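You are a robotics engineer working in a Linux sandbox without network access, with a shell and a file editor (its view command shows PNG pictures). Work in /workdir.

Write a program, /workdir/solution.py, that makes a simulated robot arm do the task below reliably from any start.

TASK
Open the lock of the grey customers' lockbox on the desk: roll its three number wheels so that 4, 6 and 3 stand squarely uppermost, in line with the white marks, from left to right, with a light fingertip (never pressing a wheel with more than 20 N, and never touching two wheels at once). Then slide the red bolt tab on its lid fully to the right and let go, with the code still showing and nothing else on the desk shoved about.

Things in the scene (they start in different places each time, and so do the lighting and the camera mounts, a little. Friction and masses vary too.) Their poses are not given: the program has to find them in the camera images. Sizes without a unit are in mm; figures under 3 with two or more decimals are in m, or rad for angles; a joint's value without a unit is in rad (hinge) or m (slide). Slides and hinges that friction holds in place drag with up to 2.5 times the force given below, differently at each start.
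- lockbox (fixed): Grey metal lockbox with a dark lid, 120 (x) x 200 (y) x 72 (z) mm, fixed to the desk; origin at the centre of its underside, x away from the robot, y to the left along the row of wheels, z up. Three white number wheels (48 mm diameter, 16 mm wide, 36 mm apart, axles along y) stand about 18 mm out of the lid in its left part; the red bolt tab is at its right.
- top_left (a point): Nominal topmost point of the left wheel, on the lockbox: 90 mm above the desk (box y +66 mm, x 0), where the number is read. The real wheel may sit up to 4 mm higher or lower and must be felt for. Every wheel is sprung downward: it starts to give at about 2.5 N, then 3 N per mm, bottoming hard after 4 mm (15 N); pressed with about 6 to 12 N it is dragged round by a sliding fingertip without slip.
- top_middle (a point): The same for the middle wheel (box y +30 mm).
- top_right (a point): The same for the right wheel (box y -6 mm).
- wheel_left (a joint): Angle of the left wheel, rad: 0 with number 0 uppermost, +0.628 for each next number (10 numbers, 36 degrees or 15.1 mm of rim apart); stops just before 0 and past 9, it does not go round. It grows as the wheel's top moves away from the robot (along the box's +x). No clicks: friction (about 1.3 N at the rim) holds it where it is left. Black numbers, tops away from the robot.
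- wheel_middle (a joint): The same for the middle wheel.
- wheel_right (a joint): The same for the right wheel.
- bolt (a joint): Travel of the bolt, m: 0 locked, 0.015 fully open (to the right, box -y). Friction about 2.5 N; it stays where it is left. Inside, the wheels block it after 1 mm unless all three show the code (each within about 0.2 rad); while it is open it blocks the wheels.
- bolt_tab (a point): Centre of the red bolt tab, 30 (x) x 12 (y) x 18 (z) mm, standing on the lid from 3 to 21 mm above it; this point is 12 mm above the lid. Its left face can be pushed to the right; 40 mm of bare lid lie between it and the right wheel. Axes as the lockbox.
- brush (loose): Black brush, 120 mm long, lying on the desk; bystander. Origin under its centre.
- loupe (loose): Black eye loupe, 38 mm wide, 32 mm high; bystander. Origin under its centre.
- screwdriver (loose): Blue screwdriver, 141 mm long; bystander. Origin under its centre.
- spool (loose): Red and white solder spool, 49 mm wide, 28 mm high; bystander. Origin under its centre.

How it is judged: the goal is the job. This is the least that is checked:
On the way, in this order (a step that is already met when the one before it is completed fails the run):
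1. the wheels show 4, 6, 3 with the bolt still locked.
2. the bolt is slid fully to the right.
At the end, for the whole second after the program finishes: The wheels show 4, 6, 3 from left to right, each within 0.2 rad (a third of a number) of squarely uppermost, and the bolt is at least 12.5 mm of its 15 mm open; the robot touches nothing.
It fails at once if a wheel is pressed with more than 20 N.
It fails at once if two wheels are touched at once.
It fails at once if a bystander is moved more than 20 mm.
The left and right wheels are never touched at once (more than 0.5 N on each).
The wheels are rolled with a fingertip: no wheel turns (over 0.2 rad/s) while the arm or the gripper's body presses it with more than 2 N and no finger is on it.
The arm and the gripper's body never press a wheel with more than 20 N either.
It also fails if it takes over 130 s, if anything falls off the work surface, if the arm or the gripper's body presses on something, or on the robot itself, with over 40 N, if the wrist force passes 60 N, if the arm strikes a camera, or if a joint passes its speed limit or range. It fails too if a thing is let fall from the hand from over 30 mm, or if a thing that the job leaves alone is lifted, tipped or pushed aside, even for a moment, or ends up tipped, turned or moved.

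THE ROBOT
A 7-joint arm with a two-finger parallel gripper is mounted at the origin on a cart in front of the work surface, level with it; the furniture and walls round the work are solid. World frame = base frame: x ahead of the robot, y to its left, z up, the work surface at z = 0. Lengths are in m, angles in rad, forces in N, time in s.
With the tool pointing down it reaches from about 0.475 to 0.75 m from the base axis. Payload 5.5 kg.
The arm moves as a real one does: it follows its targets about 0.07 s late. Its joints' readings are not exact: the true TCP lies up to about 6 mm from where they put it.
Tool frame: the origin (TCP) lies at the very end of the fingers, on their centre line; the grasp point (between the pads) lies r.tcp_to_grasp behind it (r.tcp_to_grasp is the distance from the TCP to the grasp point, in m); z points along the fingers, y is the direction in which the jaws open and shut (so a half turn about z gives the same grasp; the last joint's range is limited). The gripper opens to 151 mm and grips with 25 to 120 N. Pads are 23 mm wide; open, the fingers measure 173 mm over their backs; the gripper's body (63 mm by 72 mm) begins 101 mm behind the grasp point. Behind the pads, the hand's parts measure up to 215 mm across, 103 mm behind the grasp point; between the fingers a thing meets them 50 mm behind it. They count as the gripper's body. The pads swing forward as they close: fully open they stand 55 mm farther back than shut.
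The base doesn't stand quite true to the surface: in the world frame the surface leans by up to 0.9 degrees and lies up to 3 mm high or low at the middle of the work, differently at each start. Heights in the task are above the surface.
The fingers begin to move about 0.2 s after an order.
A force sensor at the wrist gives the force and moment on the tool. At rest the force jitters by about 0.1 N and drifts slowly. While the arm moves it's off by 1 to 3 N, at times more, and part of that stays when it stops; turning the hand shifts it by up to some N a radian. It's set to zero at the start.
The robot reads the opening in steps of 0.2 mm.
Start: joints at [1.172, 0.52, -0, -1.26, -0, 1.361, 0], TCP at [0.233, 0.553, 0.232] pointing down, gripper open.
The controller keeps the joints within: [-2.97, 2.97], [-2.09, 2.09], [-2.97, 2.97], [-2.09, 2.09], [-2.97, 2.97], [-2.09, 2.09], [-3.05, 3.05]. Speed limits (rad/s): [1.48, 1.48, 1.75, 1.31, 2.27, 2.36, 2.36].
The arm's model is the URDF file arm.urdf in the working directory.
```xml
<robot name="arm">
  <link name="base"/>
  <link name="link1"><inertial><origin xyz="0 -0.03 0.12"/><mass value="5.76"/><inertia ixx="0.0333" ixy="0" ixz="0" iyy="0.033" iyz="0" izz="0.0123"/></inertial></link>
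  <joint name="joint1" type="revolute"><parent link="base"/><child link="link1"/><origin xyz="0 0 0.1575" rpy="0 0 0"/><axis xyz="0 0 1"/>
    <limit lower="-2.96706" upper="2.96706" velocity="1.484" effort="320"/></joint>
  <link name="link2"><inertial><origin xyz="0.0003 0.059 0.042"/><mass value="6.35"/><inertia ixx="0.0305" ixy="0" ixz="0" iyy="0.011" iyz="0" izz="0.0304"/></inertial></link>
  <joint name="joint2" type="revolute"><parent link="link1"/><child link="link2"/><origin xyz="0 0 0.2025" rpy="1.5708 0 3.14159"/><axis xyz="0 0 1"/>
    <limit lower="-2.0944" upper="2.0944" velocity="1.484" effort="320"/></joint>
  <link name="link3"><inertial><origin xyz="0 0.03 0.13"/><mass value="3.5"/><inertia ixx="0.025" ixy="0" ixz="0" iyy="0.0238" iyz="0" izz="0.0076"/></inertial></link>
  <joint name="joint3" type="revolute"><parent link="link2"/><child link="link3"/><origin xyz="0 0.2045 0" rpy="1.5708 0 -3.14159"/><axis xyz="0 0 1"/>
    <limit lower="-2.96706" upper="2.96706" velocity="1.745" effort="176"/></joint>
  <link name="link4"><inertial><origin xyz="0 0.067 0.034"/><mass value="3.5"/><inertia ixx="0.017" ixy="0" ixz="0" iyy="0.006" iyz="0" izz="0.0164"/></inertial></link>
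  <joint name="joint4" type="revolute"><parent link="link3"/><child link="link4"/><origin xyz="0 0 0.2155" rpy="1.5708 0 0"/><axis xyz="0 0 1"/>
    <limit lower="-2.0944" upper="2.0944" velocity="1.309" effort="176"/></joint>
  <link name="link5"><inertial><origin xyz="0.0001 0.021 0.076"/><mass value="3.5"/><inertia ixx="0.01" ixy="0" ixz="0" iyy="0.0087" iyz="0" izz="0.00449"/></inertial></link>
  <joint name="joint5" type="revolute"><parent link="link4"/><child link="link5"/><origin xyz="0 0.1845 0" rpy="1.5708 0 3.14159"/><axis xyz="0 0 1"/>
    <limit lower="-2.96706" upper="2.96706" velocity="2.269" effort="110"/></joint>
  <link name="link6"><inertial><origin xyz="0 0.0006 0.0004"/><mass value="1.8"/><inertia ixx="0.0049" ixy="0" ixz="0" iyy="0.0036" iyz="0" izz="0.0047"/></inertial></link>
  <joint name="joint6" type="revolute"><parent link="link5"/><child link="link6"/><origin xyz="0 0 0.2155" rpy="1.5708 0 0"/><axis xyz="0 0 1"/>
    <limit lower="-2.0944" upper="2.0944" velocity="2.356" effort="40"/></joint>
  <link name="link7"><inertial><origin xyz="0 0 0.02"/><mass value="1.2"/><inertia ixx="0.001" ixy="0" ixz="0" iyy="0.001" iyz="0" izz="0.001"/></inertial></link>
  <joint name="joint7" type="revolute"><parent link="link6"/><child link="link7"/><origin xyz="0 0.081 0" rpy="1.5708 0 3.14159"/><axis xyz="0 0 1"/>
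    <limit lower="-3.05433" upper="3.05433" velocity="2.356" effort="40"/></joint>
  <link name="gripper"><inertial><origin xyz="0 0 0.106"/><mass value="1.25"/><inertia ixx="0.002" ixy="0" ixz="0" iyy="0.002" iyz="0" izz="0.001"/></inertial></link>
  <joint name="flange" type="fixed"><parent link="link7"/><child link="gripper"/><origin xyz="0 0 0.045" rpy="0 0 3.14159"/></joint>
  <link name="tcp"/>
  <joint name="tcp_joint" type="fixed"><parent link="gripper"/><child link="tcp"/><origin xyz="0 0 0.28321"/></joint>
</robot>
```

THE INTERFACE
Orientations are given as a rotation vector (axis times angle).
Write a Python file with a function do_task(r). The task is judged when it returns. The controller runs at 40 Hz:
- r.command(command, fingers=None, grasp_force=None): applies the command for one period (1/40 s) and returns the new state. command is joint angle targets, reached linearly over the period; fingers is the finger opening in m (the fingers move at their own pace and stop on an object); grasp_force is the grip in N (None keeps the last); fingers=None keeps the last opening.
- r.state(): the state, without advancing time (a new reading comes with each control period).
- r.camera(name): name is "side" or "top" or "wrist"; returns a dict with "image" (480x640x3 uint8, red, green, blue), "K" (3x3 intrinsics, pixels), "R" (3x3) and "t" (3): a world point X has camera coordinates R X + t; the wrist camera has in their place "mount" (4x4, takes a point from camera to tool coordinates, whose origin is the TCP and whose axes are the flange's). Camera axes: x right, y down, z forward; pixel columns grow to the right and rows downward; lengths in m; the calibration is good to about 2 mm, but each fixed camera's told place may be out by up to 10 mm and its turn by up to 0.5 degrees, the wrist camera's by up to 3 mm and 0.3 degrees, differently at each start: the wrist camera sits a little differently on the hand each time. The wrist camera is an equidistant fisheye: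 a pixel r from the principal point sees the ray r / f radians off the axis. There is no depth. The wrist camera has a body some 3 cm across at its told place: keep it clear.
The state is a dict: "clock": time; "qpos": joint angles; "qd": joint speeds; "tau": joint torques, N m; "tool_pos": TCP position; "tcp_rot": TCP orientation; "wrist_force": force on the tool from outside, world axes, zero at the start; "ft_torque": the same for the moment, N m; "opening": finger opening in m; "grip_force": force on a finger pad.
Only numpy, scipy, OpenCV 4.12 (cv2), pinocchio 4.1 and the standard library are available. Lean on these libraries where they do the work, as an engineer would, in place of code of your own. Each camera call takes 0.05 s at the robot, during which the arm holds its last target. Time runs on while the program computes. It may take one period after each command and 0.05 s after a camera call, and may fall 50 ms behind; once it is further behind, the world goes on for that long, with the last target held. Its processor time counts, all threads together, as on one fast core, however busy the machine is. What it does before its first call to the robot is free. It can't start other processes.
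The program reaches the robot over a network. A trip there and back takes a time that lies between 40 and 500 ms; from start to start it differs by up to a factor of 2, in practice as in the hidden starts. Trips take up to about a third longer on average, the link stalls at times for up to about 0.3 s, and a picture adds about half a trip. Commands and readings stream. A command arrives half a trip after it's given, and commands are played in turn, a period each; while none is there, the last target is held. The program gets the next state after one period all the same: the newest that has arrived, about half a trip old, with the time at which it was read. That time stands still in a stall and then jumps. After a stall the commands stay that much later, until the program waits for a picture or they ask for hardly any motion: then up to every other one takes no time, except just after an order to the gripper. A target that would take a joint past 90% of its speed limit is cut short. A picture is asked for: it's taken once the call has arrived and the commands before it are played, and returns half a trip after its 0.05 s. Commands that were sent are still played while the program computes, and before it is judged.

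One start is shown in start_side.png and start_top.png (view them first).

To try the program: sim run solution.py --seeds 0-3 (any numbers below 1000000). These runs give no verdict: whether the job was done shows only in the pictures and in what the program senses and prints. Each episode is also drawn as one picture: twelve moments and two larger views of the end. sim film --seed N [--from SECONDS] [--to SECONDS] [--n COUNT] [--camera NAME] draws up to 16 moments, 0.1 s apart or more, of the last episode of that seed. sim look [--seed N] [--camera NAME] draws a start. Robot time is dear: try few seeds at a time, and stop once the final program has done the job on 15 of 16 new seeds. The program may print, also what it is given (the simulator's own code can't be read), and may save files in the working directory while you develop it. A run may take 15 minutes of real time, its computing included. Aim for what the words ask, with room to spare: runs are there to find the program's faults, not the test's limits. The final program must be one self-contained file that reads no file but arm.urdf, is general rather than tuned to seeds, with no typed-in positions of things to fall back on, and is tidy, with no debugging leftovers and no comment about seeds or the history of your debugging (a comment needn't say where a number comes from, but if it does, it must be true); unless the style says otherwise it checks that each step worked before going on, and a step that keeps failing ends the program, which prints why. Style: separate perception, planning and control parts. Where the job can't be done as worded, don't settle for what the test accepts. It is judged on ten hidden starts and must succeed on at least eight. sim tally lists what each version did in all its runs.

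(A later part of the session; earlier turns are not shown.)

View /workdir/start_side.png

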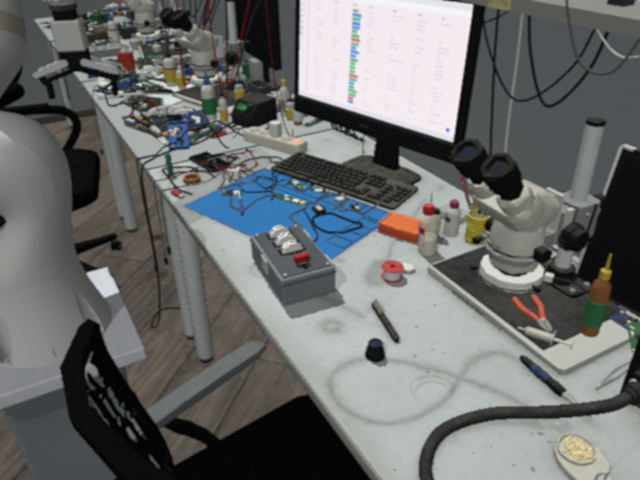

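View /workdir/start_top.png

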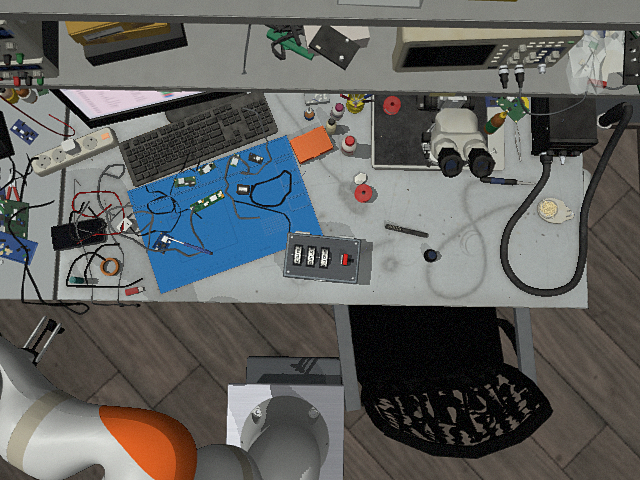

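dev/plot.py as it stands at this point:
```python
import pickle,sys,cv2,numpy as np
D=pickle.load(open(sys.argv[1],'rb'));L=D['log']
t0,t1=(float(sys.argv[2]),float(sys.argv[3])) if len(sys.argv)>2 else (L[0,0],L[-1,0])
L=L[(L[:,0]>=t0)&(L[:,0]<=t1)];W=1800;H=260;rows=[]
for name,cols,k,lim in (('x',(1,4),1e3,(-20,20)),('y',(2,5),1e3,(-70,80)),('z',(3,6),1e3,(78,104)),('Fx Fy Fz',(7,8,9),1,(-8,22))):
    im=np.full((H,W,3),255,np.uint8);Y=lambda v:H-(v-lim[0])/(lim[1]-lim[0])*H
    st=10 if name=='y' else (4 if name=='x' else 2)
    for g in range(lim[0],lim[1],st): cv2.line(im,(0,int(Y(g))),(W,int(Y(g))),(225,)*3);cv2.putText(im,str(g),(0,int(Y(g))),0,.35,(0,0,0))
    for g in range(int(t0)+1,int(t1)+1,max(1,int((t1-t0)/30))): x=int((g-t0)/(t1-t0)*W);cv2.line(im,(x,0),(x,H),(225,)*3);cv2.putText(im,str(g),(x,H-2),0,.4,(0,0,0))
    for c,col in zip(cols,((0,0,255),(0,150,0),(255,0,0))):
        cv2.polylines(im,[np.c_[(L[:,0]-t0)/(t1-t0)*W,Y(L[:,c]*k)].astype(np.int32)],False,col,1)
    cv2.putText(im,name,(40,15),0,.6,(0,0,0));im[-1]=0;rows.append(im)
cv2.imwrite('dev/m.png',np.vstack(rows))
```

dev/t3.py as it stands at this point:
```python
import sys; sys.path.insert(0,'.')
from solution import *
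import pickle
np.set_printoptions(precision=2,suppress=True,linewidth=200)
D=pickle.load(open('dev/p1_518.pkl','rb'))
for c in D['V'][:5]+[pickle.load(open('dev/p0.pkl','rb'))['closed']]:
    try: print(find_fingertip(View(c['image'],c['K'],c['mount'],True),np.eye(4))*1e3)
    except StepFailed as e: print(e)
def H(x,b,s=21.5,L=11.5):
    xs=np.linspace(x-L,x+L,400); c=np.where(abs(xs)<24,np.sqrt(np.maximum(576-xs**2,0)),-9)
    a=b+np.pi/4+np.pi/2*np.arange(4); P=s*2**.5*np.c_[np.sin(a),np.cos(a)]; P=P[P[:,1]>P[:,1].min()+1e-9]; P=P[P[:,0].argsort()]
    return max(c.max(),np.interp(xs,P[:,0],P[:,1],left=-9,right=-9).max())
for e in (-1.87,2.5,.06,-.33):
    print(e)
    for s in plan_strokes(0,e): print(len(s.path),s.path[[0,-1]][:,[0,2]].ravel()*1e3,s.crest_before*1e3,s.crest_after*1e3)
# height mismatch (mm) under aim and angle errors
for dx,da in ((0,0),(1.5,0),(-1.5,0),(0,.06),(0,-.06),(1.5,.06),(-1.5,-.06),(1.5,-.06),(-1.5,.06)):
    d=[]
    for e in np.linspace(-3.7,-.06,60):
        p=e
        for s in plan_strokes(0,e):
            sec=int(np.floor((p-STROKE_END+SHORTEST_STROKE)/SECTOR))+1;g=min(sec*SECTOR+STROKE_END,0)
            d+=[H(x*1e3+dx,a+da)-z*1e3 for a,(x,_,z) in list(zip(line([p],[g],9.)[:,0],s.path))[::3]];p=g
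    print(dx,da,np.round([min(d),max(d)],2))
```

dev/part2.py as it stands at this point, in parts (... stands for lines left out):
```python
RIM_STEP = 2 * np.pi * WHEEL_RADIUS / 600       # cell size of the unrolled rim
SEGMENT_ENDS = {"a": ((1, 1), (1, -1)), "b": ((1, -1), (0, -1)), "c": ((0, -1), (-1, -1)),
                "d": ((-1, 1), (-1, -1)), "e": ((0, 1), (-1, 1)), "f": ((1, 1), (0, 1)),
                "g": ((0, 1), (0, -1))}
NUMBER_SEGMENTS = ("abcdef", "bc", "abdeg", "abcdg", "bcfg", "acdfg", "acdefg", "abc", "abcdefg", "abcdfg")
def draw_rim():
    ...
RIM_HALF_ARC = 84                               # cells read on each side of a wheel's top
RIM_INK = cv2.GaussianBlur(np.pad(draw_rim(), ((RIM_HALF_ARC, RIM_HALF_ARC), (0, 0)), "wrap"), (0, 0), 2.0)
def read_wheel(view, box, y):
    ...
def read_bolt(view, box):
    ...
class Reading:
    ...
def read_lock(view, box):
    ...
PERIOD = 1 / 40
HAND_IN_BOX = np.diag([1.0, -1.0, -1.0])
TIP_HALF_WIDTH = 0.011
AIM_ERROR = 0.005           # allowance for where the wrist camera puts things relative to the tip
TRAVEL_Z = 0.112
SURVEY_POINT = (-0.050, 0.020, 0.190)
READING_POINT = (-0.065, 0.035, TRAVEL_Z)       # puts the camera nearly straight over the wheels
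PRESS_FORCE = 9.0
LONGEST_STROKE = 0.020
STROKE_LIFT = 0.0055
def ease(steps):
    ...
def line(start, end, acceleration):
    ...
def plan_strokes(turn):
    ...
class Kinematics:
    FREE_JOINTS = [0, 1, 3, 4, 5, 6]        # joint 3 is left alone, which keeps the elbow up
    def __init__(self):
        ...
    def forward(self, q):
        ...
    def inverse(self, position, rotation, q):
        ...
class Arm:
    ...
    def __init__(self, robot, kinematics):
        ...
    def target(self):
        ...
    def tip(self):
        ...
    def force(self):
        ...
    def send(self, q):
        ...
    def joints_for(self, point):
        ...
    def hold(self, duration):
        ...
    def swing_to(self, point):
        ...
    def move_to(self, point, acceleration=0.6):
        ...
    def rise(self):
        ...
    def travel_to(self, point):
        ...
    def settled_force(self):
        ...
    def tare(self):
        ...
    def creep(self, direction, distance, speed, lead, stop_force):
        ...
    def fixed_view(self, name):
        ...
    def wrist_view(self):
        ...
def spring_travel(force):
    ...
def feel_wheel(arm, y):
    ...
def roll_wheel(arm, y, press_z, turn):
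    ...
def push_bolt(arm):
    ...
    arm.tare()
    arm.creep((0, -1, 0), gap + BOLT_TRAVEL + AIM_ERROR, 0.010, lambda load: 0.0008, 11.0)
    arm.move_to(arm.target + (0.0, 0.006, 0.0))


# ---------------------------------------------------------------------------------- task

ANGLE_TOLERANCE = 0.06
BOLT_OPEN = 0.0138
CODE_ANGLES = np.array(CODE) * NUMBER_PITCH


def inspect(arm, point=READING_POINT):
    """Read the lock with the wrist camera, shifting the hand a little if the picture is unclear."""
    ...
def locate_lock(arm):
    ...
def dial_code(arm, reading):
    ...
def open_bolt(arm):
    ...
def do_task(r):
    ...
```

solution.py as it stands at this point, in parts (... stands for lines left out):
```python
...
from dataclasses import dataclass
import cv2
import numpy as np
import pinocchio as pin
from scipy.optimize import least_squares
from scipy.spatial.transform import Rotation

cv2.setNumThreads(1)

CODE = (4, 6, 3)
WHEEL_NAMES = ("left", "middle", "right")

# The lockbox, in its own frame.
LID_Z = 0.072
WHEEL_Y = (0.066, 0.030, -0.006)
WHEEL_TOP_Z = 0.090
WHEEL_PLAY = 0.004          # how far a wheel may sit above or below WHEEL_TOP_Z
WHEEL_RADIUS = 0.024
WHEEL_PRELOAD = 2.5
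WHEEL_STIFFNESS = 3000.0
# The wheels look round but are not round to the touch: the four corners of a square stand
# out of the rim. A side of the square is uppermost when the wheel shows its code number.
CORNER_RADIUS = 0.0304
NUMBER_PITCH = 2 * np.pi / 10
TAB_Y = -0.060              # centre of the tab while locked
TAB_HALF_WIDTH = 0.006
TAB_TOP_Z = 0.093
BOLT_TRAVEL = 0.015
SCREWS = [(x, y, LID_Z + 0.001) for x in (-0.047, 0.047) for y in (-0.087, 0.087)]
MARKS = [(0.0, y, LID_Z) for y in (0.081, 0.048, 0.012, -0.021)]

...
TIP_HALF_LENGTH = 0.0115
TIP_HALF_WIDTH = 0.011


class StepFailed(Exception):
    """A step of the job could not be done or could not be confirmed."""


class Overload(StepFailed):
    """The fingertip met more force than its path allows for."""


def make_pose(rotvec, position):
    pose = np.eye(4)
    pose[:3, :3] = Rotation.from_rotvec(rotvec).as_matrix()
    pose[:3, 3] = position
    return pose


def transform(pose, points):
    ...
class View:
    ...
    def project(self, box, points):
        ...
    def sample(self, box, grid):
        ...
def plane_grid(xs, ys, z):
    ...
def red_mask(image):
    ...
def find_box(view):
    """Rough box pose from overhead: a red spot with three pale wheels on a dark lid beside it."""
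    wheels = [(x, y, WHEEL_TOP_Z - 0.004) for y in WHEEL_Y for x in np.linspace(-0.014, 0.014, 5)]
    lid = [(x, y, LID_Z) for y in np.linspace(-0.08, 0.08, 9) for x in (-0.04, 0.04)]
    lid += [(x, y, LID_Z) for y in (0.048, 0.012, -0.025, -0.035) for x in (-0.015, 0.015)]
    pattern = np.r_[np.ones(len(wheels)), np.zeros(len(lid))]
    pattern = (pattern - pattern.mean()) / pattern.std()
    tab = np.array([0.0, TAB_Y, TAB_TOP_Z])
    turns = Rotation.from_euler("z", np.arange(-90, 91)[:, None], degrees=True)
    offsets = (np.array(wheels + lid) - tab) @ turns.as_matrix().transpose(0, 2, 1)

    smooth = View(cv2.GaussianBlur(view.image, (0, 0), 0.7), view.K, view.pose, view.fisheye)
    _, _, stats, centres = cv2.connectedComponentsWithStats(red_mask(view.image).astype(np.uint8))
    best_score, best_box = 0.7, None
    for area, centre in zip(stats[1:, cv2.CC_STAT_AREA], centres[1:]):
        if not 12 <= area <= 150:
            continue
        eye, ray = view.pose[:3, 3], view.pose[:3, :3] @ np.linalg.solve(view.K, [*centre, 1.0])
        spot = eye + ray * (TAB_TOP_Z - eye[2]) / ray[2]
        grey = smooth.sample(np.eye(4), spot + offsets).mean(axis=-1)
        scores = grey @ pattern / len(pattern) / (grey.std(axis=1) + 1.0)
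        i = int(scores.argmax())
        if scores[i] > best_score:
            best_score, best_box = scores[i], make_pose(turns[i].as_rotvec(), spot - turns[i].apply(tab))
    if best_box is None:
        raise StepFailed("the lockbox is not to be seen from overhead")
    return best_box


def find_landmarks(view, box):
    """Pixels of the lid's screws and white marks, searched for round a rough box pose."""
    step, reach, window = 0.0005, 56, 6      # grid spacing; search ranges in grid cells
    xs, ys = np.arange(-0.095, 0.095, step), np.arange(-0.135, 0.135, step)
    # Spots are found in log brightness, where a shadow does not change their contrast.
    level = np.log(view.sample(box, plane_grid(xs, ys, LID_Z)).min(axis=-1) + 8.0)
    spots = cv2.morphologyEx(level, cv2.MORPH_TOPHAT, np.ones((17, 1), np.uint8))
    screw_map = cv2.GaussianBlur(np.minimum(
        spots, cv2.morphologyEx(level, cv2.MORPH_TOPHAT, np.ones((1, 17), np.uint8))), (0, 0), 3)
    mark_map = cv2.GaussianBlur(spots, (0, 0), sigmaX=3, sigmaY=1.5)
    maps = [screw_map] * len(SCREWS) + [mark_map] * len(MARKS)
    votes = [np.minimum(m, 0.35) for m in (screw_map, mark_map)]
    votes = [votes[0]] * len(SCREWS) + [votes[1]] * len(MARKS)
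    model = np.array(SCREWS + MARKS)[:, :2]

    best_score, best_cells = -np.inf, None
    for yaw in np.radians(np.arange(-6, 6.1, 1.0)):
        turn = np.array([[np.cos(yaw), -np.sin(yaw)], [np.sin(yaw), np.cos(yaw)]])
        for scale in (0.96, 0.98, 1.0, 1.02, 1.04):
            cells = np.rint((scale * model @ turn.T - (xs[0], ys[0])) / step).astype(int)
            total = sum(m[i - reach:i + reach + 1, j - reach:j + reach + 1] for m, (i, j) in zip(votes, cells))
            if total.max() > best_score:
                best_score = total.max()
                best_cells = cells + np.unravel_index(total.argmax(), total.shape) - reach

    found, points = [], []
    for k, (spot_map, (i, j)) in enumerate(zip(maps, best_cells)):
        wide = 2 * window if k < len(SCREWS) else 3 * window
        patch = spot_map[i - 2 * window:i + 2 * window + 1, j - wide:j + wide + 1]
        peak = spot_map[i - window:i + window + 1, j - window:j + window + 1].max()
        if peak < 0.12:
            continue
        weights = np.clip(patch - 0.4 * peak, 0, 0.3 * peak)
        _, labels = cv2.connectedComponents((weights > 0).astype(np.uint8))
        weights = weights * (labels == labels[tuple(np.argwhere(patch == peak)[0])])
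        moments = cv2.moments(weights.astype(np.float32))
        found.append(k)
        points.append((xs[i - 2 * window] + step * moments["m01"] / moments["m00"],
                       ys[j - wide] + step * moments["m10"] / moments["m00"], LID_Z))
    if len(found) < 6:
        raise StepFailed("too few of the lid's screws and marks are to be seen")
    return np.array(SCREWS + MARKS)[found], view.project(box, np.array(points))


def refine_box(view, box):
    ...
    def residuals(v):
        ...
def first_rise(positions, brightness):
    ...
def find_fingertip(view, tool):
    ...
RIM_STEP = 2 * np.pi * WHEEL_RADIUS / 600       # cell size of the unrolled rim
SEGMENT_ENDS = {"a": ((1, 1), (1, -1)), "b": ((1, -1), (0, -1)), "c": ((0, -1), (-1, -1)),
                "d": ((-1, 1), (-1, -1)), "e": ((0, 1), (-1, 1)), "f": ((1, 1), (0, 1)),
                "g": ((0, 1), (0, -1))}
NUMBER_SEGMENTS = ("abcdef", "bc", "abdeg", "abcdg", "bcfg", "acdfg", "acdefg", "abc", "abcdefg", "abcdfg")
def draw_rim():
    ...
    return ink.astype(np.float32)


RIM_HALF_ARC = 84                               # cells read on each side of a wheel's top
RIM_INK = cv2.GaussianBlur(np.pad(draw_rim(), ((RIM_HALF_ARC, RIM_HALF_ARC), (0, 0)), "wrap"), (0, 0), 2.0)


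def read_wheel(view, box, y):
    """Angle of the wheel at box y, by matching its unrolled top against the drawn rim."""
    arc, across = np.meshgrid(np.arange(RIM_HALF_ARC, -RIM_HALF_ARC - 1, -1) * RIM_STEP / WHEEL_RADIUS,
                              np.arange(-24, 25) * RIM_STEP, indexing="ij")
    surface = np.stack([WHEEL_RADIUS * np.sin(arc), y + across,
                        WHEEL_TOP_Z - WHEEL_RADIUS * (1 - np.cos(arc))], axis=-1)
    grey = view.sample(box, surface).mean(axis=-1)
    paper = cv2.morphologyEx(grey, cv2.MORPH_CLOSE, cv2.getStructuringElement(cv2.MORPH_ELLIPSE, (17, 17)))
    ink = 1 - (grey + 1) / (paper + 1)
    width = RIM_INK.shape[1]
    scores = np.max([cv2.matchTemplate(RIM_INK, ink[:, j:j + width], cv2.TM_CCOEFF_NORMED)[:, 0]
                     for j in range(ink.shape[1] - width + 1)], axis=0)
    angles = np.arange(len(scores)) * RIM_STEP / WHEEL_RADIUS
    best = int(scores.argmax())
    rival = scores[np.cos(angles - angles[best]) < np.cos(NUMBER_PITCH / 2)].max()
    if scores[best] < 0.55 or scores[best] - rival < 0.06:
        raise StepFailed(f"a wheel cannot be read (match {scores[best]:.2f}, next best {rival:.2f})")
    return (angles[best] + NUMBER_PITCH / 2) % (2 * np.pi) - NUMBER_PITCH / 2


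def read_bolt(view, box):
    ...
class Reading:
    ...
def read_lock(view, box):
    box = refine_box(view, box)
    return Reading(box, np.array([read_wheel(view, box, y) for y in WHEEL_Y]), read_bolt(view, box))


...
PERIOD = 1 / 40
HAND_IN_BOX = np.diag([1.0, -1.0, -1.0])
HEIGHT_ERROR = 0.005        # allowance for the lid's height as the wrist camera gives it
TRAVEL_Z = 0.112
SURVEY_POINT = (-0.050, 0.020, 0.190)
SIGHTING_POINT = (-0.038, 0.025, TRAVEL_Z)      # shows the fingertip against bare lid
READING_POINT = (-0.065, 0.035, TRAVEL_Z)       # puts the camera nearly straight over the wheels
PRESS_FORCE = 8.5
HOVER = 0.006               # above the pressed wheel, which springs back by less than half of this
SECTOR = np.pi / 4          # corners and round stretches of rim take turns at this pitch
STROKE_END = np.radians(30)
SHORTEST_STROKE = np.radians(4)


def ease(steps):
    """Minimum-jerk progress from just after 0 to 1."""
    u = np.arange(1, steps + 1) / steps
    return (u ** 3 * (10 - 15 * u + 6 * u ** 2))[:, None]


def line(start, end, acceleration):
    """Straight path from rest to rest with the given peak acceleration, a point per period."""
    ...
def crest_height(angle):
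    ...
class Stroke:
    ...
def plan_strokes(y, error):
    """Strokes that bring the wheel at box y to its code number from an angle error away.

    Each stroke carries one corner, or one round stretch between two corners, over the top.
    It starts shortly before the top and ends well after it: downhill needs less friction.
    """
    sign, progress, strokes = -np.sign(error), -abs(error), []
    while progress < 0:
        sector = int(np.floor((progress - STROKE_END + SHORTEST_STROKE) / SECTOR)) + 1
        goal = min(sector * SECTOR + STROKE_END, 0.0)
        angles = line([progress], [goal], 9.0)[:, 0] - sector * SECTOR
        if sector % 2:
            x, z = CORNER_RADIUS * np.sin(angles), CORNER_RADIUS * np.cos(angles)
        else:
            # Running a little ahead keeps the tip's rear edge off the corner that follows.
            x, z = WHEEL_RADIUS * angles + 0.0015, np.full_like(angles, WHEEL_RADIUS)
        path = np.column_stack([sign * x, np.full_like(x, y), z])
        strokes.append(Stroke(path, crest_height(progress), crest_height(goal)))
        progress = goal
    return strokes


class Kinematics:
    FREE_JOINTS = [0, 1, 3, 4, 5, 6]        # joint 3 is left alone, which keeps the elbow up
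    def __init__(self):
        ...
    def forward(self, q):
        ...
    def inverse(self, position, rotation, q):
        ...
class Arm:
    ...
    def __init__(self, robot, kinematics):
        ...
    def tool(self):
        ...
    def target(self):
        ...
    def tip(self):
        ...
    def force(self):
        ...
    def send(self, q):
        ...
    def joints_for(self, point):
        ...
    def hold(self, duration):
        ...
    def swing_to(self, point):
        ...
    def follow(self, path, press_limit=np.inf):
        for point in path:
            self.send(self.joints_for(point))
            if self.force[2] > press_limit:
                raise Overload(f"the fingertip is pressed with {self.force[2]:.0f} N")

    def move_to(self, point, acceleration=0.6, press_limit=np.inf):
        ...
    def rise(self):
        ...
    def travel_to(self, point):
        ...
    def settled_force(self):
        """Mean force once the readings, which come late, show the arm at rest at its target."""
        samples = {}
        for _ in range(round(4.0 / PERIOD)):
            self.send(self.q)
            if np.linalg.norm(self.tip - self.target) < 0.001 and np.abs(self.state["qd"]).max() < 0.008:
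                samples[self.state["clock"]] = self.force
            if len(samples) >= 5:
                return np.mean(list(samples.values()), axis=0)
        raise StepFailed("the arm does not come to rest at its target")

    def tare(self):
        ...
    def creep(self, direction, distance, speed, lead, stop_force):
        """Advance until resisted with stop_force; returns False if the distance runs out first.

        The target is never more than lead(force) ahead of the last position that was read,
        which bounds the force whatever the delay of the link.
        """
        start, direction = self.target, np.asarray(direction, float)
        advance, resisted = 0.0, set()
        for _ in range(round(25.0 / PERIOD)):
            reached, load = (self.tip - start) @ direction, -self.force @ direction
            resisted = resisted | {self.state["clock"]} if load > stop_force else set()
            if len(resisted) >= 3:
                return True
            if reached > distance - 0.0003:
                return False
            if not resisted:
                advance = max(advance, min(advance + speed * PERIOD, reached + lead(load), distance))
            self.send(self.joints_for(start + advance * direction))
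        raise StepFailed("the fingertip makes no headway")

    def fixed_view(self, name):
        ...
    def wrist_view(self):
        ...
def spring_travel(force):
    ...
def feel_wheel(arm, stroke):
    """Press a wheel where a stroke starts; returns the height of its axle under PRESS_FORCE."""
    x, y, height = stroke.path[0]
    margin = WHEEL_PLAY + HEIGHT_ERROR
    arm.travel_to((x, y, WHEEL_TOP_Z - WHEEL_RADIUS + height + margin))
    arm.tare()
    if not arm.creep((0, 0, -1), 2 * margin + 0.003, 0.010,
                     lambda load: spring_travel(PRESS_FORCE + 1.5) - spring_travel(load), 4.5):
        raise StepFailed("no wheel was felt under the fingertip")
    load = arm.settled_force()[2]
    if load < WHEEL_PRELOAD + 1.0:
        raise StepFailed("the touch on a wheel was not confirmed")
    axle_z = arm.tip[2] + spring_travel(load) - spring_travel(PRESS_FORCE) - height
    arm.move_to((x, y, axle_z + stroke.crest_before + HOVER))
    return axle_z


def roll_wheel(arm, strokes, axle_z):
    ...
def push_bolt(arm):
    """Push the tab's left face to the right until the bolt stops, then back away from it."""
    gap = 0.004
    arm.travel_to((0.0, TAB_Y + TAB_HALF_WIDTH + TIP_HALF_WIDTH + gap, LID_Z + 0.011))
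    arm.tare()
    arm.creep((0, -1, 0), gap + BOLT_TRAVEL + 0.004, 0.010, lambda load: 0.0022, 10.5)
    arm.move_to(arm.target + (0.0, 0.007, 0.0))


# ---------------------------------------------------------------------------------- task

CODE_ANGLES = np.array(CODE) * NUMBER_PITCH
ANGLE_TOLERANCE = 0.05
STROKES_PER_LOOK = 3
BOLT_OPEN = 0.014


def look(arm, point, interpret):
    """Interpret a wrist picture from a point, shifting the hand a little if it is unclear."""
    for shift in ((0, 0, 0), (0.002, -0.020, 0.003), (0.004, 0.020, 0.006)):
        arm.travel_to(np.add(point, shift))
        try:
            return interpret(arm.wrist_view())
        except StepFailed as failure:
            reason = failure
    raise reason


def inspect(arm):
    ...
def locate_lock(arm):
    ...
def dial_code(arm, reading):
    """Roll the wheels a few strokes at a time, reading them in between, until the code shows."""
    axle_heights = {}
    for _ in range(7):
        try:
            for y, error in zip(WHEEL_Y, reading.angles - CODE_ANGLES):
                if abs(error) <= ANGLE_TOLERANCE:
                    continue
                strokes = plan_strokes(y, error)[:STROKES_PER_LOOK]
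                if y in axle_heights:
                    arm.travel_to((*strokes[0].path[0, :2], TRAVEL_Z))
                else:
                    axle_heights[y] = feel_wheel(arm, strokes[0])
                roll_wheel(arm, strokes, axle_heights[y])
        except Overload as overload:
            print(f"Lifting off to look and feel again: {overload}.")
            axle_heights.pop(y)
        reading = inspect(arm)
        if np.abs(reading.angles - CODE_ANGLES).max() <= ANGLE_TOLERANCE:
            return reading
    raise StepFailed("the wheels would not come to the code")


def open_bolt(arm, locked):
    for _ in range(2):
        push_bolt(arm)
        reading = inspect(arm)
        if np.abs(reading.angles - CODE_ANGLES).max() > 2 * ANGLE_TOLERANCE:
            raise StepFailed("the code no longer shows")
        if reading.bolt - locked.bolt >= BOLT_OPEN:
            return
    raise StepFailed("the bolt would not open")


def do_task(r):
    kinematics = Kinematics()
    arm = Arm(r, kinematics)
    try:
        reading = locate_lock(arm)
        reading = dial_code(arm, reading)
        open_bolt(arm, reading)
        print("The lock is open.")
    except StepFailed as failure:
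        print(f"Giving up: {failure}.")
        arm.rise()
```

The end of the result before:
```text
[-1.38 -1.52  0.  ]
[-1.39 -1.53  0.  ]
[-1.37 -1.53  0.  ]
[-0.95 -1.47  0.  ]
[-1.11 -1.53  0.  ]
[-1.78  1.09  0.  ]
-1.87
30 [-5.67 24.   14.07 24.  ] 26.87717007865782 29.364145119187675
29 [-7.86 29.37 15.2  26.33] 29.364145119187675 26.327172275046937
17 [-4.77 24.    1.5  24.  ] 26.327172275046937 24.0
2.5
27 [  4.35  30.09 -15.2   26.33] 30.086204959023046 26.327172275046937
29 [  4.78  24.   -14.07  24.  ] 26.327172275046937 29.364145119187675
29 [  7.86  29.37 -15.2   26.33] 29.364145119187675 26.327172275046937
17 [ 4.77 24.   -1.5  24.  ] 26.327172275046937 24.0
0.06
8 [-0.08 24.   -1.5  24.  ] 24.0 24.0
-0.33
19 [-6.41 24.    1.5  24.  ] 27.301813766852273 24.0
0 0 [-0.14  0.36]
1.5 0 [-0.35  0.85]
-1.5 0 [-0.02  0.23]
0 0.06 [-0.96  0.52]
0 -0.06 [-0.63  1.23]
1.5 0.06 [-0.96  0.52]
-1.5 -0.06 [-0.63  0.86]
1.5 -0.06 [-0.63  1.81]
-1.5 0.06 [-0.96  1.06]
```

```bash
cd /workdir; cat solution.py dev/wrap.py > dev/run.py; sim run dev/run.py --seeds 0-1; python3 dev/plot.py dev/log_5186_521.pkl
```

View /workdir/dev/m.png

```text
seed 0: ran (66.63 s)
  peaks (forces smoothed over 0.04 s; joint_speed as a share of its limit): {'wrist_N': 9.27, 'joint_speed': 0.5}
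  printed:
      7.1 s: wheels [2.97 6.18 4.48], bolt 1.6 mm
     32.3 s: wheels [4.02 6.03 3.08], bolt 1.5 mm
     36.7 s: wheels [4.02 6.03 3.07], bolt 1.5 mm
    Giving up: the fingertip makes no headway.
    /workdir/dev/log_5367_-974.pkl
seed 1: ran (64.04 s)
  peaks (forces smoothed over 0.04 s; joint_speed as a share of its limit): {'wrist_N': 9.38, 'joint_speed': 0.5}
  printed:
      6.5 s: wheels [1.   5.52 4.22], bolt 1.2 mm
     34.0 s: wheels [4.03 6.02 3.07], bolt 1.3 mm
    Giving up: the fingertip makes no headway.
    /workdir/dev/log_5186_521.pkl
seed 0 drawn, picture: /workdir/pics/film_9_0.png
seed 1 drawn, picture: /workdir/pics/film_9_1.png
2 run
```

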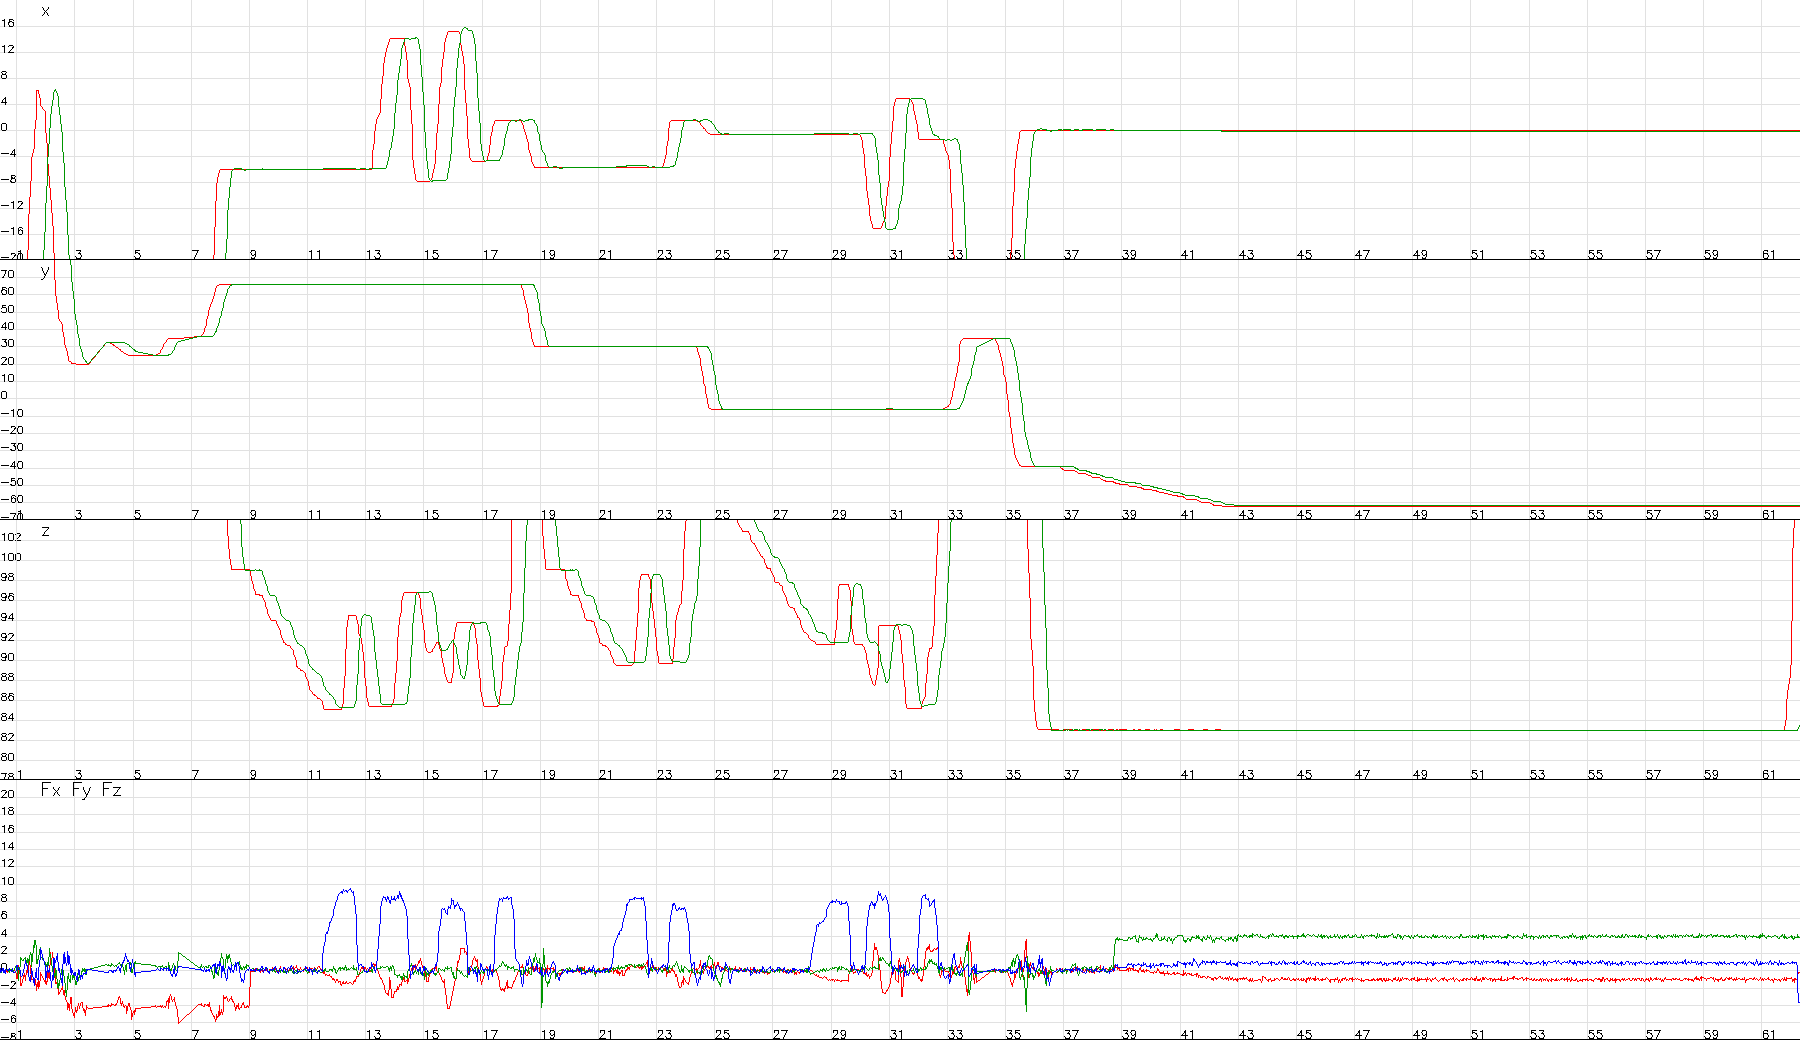

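```bash
cd /workdir; python3 - <<'E'
import pickle,numpy as np
for f,t in (('5186_521',37),('5367_-974',40)):
    L=pickle.load(open(f'dev/log_{f}.pkl','rb'))['log'];L=L[L[:,0]>t]
    i=np.argmax((L[:,8]>1.5)&(L[:,5]<-.04)&(L[:,6]<.084));print(L[i,[0,5,8]],L[-60,[2,5,7,8,9]])
s=open('solution.py').read()
def rep(a,b):
    global s
    assert s.count(a)==1,a
    s=s.replace(a,b)
rep('TAB_Y = -0.060 ','TAB_Y = -0.0615')
rep('''            if reached > distance - 0.0003:
''','''            if reached > distance:
''')
rep('reached + lead(load), distance))','reached + lead(load)))')
rep('gap + BOLT_TRAVEL + 0.004','gap + BOLT_TRAVEL + 0.006')
rep('2 * margin + 0.003','2 * margin + 0.001')
rep('''SHORTEST_STROKE = np.radians(4)
''','''SHORTEST_STROKE = np.radians(4)
# The arm gives under the drag and, when pressing, also outwards. The two cancel on a stroke
# away from the robot and add up to this on a stroke towards it.
LOST_MOTION = 0.0008
''')
rep('''            x, z = WHEEL_RADIUS * angles + 0.0015, np.full_like(angles, WHEEL_RADIUS)
''','''            x, z = WHEEL_RADIUS * angles + 0.0015, np.full_like(angles, WHEEL_RADIUS)
            if sign < 0:
                x += LOST_MOTION * ease(len(x))[:, 0]
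''')
rep('ANGLE_TOLERANCE = 0.05','ANGLE_TOLERANCE = 0.06')
rep('round(25.0 / PERIOD)','round(20.0 / PERIOD)')
open('solution.py','w').write(s)
E
cat solution.py dev/wrap.py > dev/run.py; sim run dev/run.py --seeds 2-5
```

```text
[38.75       -0.04647117  2.40720678] [-0.062      -0.06161647 -1.12052144  3.90795346  0.64162026]
[41.2667     -0.04706169  2.31952225] [-0.062      -0.06154999 -0.40163707  4.97481963 -1.53560503]
seed 2: ran (50.49 s)
  peaks (forces smoothed over 0.04 s; joint_speed as a share of its limit): {'wrist_N': 20.16, 'joint_speed': 0.5}
  printed:
      7.5 s: wheels [3.27 6.83 4.72], bolt -0.5 mm
     36.1 s: wheels [4.05 6.   3.03], bolt -0.4 mm
     48.3 s: wheels [4.05 6.   3.03], bolt 14.4 mm
    The lock is open.
    /workdir/dev/log_5168_-883.pkl
seed 3: ran (57.78 s)
  peaks (forces smoothed over 0.04 s; joint_speed as a share of its limit): {'wrist_N': 19.87, 'joint_speed': 0.5}
  printed:
      8.1 s: wheels [1.42 6.67 5.52], bolt -0.3 mm
     42.7 s: wheels [4.   5.98 3.02], bolt -0.2 mm
     55.2 s: wheels [4.   5.98 3.02], bolt 14.6 mm
    The lock is open.
    /workdir/dev/log_4954_-1133.pkl
seed 4: ran (48.49 s)
  peaks (forces smoothed over 0.04 s; joint_speed as a share of its limit): {'wrist_N': 18.54, 'joint_speed': 0.5}
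  printed:
      7.4 s: wheels [3.25 7.93 4.12], bolt -0.5 mm
     33.8 s: wheels [4.02 5.98 2.98], bolt -0.4 mm
     46.2 s: wheels [4.02 5.98 2.98], bolt 14.3 mm
    The lock is open.
    /workdir/dev/log_5461_-441.pkl
seed 5: ran (50.19 s)
  peaks (forces smoothed over 0.04 s; joint_speed as a share of its limit): {'wrist_N': 19.23, 'joint_speed': 0.5}
  printed:
      7.5 s: wheels [1.72 5.93 5.5 ], bolt -0.3 mm
     33.4 s: wheels [4.05 5.93 2.98], bolt -0.3 mm
     47.7 s: wheels [4.05 5.93 2.98], bolt 14.6 mm
    The lock is open.
    /workdir/dev/log_5462_93.pkl
seed 2 drawn, picture: /workdir/pics/film_13_2.png
seed 3 drawn, picture: /workdir/pics/film_13_3.png
seed 4 drawn, picture: /workdir/pics/film_13_4.png
seed 5 drawn, picture: /workdir/pics/film_13_5.png
4 run
```

```bash
cd /workdir; cat > dev/stats.py <<'E'
import sys,glob,pickle; sys.path.insert(0,'.')
import solution as S
from solution import *
np.set_printoptions(precision=2,suppress=True,linewidth=200)
def sc(view,box,y):
    src=open('solution.py').read(); 
    return G['read_wheel'](view,box,y)
G={'__name__':'solution'};exec(open('solution.py').read().replace("return (angles[best] + NUMBER_PITCH / 2) % (2 * np.pi) - NUMBER_PITCH / 2","return scores[best],scores[best]-rival"),G)
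for f in sys.argv[1:]:
    D=pickle.load(open(f,'rb'));L=D['log']
    on=(L[:,5]>-.02)&(L[:,6]<.103)&(L[:,9]>4)
    seg=np.split(np.flatnonzero(on),np.flatnonzero(np.diff(np.flatnonzero(on))>3)+1)
    pk=[L[s,9].max() for s in seg if len(s)>3]
    V=[(View(**v),b) for v,b,n in D['views']]
    q=np.array([sc(v,refine_box(v,b),y) for v,b in V[2:] for y in WHEEL_Y])
    nl=min(len(find_landmarks(v,b)[0]) for v,b in V)
    b0=V[0][1];b1=V[-1][1]
    lag=np.median([L[np.argmax(L[:,0]>L[i,0])+np.argmin(np.abs(L[i+1:i+50,4:7]-L[i,1:4]).sum(1)),0]-L[i,0] for i in range(25,70)])
    print(f[8:-4],'views',len(V),'Fz peaks %.1f-%.1f'%(min(pk),max(pk)),'boltFy %.1f'%L[L[:,5]<-.03,8][100:].max(),'match %.2f gap %.2f'%tuple(q.min(0)),'marks',nl,'coarse err',(b1[:3,3]-b0[:3,3])*1e3,'lag %.2f'%lag)
E
python3 dev/stats.py $(ls -t dev/log_*|head -4); python3 dev/plot.py dev/log_4954_-1133.pkl
```

View /workdir/dev/m.png

View /workdir/pics/film_13_3.png

```text
4954_-1133 views 5 Fz peaks 8.3-9.8 boltFy 19.1 match 0.93 gap 0.12 marks 7 coarse err [ 3.78 10.71  1.21] lag 0.73
5168_-883 views 5 Fz peaks 8.1-10.1 boltFy 20.5 match 0.94 gap 0.16 marks 8 coarse err [-5.42 -2.61  2.89] lag 0.53
5461_-441 views 5 Fz peaks 7.8-9.6 boltFy 18.8 match 0.91 gap 0.13 marks 8 coarse err [12.29 -3.    5.19] lag 0.67
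5462_93 views 5 Fz peaks 8.1-9.4 boltFy 19.5 match 0.96 gap 0.13 marks 8 coarse err [3.09 2.59 3.19] lag 0.68
```

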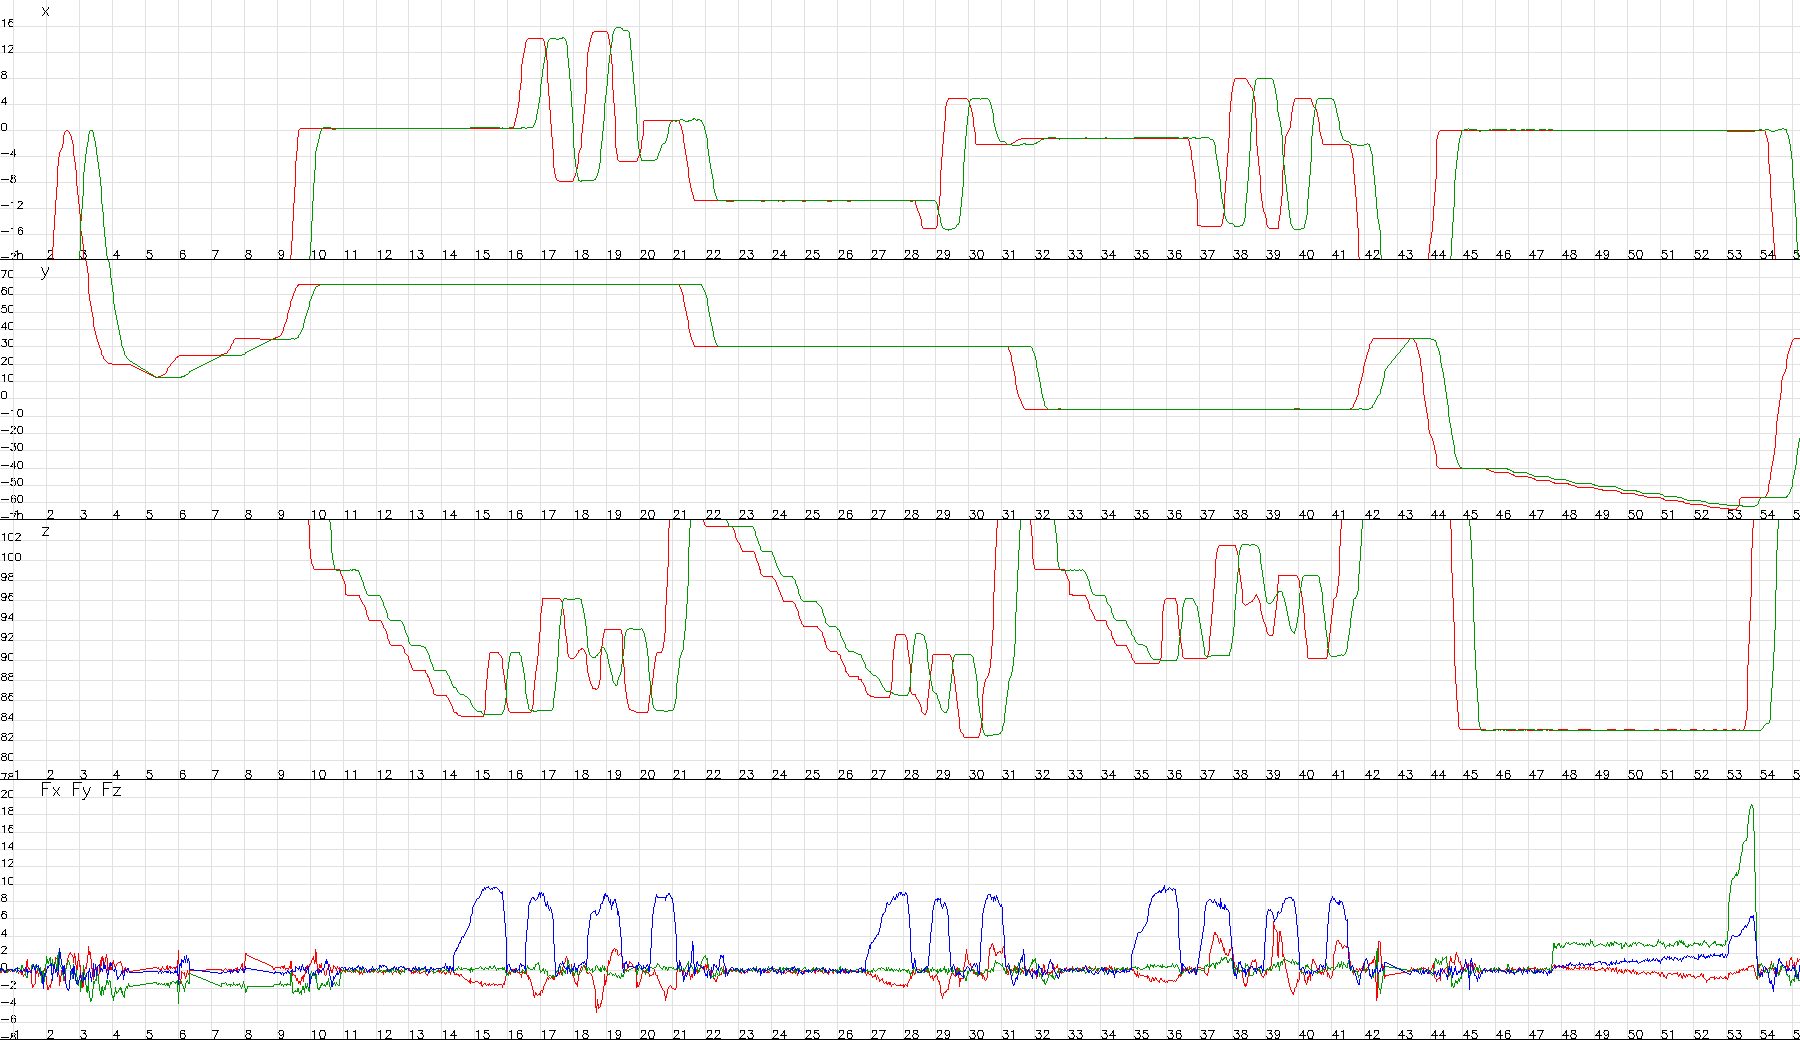

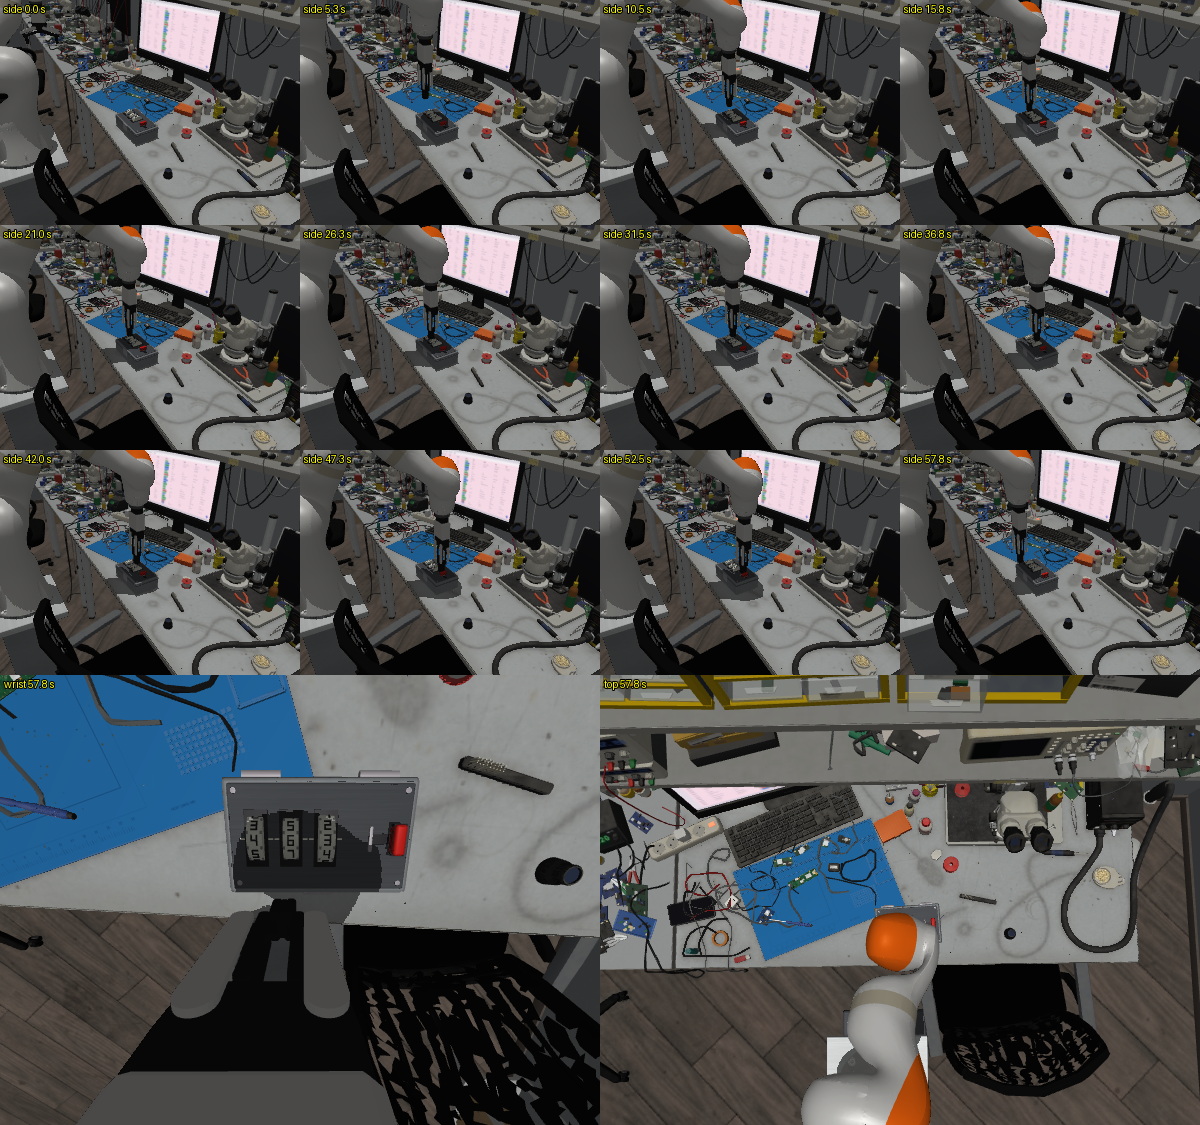

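```bash
cd /workdir; python3 - <<'E'
s=open('solution.py').read()
def rep(a,b):
    global s
    assert s.count(a)==1,a
    s=s.replace(a,b)
rep('WHEEL_NAMES = ("left", "middle", "right")\n','')
rep('''

class Overload(StepFailed):
    """The fingertip met more force than its path allows for."""
''','')
rep('raise Overload(','raise StepFailed(')
rep('''        except Overload as overload:
            print(f"Lifting off to look and feel again: {overload}.")
            axle_heights.pop(y)
''','''        except StepFailed as failure:
            print(f"Lifting off to look and feel again: {failure}.")
            axle_heights.pop(y, None)
''')
rep('STROKES_PER_LOOK = 3\n','')
rep('[:STROKES_PER_LOOK]','')
rep('np.radians(30)','np.radians(34)')
rep('[goal], 9.0)','[goal], 6.0)')
rep('''    """Strokes that bring the wheel at box y to its code number from an angle error away.
''','''    """The next strokes towards its code number for the wheel at box y, an angle error away.
''')
rep('''downhill needs less friction.
''','''downhill needs less friction.
    The plan ends after a corner, so that the wheel is read before the tip comes down again:
    had it slipped, the corner would still be standing in the way.
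''')
rep('''    sign, progress, strokes = -np.sign(error), -abs(error), []
    while progress < 0:
''','''    sign, progress = -np.sign(error), -abs(error)
    strokes, on_corner = [], False
    while progress < 0 and not on_corner:
''')
rep('''        if sector % 2:
''','''        on_corner = sector % 2 == 1
        if on_corner:
''')
rep('''            if np.linalg.norm(self.tip - self.target) < 0.001 and np.abs(self.state["qd"]).max() < 0.008:
                samples[self.state["clock"]] = self.force
''','''            if np.linalg.norm(self.tip - self.target) < 0.002 and np.abs(self.state["qd"]).max() < 0.008:
                samples[self.state["clock"]] = self.force
            else:
                samples.clear()
''')
rep('2 * margin + 0.001','2 * margin + 0.003')
rep('0.0005, 56, 6 ','0.0005, 70, 6 ')
rep('np.arange(-0.095, 0.095, step), np.arange(-0.135, 0.135, step)','np.arange(-0.105, 0.105, step), np.arange(-0.145, 0.145, step)')
rep('''    votes = [np.minimum(m, 0.35) for m in (screw_map, mark_map)]
    votes = [votes[0]] * len(SCREWS) + [votes[1]] * len(MARKS)
''','''    votes = [np.minimum(spot_map, 0.35) for spot_map in maps]
''')
rep('range(7)','range(8)')
rep('''    kinematics = Kinematics()
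    arm = Arm(r, kinematics)
''','''    arm = Arm(r, Kinematics())
''')
rep('''def open_bolt(arm, locked):
''','''def open_bolt(arm, locked):
    """Push the bolt until the camera shows it fully moved from its locked reading."""
''')
open('solution.py','w').write(s)
E
python3 dev/t3.py | tail -24; cat solution.py dev/wrap.py > dev/run.py; sim run dev/run.py --seeds 6-9;python3 dev/stats.py $(ls -t dev/log_*|head -4)
```

```text
[-1.38 -1.52  0.  ]
[-1.39 -1.53  0.  ]
[-1.37 -1.53  0.  ]
[-0.95 -1.47  0.  ]
[-1.11 -1.53  0.  ]
[-1.78  1.09  0.  ]
-1.87
13 [14.22 26.87 17.   25.2 ] 26.87717007865782 25.20274220567327
2.5
34 [  4.35  30.09 -17.    25.2 ] 30.086204959023046 25.20274220567327
0.06
10 [-0.08 24.   -2.3  24.  ] 24.0 24.0
-0.33
15 [13.38 27.3  17.   25.2 ] 27.301813766852273 25.20274220567327
0 0 [-2.09  1.64]
1.5 0 [-2.09  0.84]
-1.5 0 [-2.09  2.47]
0 0.06 [-3.03  2.69]
0 -0.06 [-1.27  0.92]
1.5 0.06 [-3.03  1.77]
-1.5 -0.06 [-1.27  1.46]
1.5 -0.06 [-1.27  1.29]
-1.5 0.06 [-3.04  3.64]
seed 6: ran (67.14 s)
  peaks (forces smoothed over 0.04 s; joint_speed as a share of its limit): {'wrist_N': 18.81, 'joint_speed': 0.5}
  printed:
      7.2 s: wheels [0.75 4.6  5.97], bolt -0.4 mm
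     30.8 s: wheels [1.27 5.73 5.78], bolt -0.4 mm
     46.0 s: wheels [3.73 6.   3.28], bolt -0.4 mm
     53.8 s: wheels [3.98 6.   3.  ], bolt -0.3 mm
     65.0 s: wheels [3.98 6.   3.  ], bolt 14.4 mm
    The lock is open.
    /workdir/dev/log_5303_-871.pkl
seed 7: ran (54.48 s)
  peaks (forces smoothed over 0.04 s; joint_speed as a share of its limit): {'wrist_N': 19.74, 'joint_speed': 0.5}
  printed:
      6.9 s: wheels [3.32 7.33 5.35], bolt -0.4 mm
     30.8 s: wheels [3.73 6.3  3.3 ], bolt -0.4 mm
     40.7 s: wheels [3.97 6.   3.  ], bolt -0.4 mm
     52.3 s: wheels [3.97 6.   3.  ], bolt 14.4 mm
    The lock is open.
    /workdir/dev/log_5377_281.pkl
seed 8: ran (60.18 s)
  peaks (forces smoothed over 0.04 s; joint_speed as a share of its limit): {'wrist_N': 19.28, 'joint_speed': 0.5}
  printed:
      7.6 s: wheels [1.32 6.38 5.32], bolt -0.3 mm
     36.5 s: wheels [3.75 6.   3.28], bolt -0.3 mm
     44.1 s: wheels [3.98 6.   3.02], bolt -0.3 mm
     57.8 s: wheels [3.98 6.   3.02], bolt 14.6 mm
    The lock is open.
    /workdir/dev/log_5114_423.pkl
seed 9: ran (52.63 s)
  peaks (forces smoothed over 0.04 s; joint_speed as a share of its limit): {'wrist_N': 18.04, 'joint_speed': 0.5}
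  printed:
      7.2 s: wheels [1.47 6.92 4.45], bolt -0.5 mm
     30.6 s: wheels [3.73 6.28 3.32], bolt -0.5 mm
     40.3 s: wheels [3.98 5.98 2.98], bolt -0.5 mm
     50.5 s: wheels [3.98 5.98 2.98], bolt 14.3 mm
    The lock is open.
    /workdir/dev/log_5627_-890.pkl
seed 6 drawn, picture: /workdir/pics/film_17_6.png
seed 7 drawn, picture: /workdir/pics/film_17_7.png
seed 8 drawn, picture: /workdir/pics/film_17_8.png
seed 9 drawn, picture: /workdir/pics/film_17_9.png
4 run
5303_-871 views 7 Fz peaks 7.9-10.1 boltFy 18.8 match 0.93 gap 0.14 marks 8 coarse err [1.36 5.69 9.15] lag 0.64
5114_423 views 6 Fz peaks 7.8-9.6 boltFy 19.0 match 0.91 gap 0.14 marks 8 coarse err [4.97 5.59 4.69] lag 0.77
5377_281 views 6 Fz peaks 7.5-9.5 boltFy 19.9 match 0.88 gap 0.14 marks 8 coarse err [-0.47  1.74  7.36] lag 0.57
5627_-890 views 6 Fz peaks 7.8-10.4 boltFy 17.5 match 0.91 gap 0.11 marks 8 coarse err [-8.42 -3.69  4.88] lag 0.42
```

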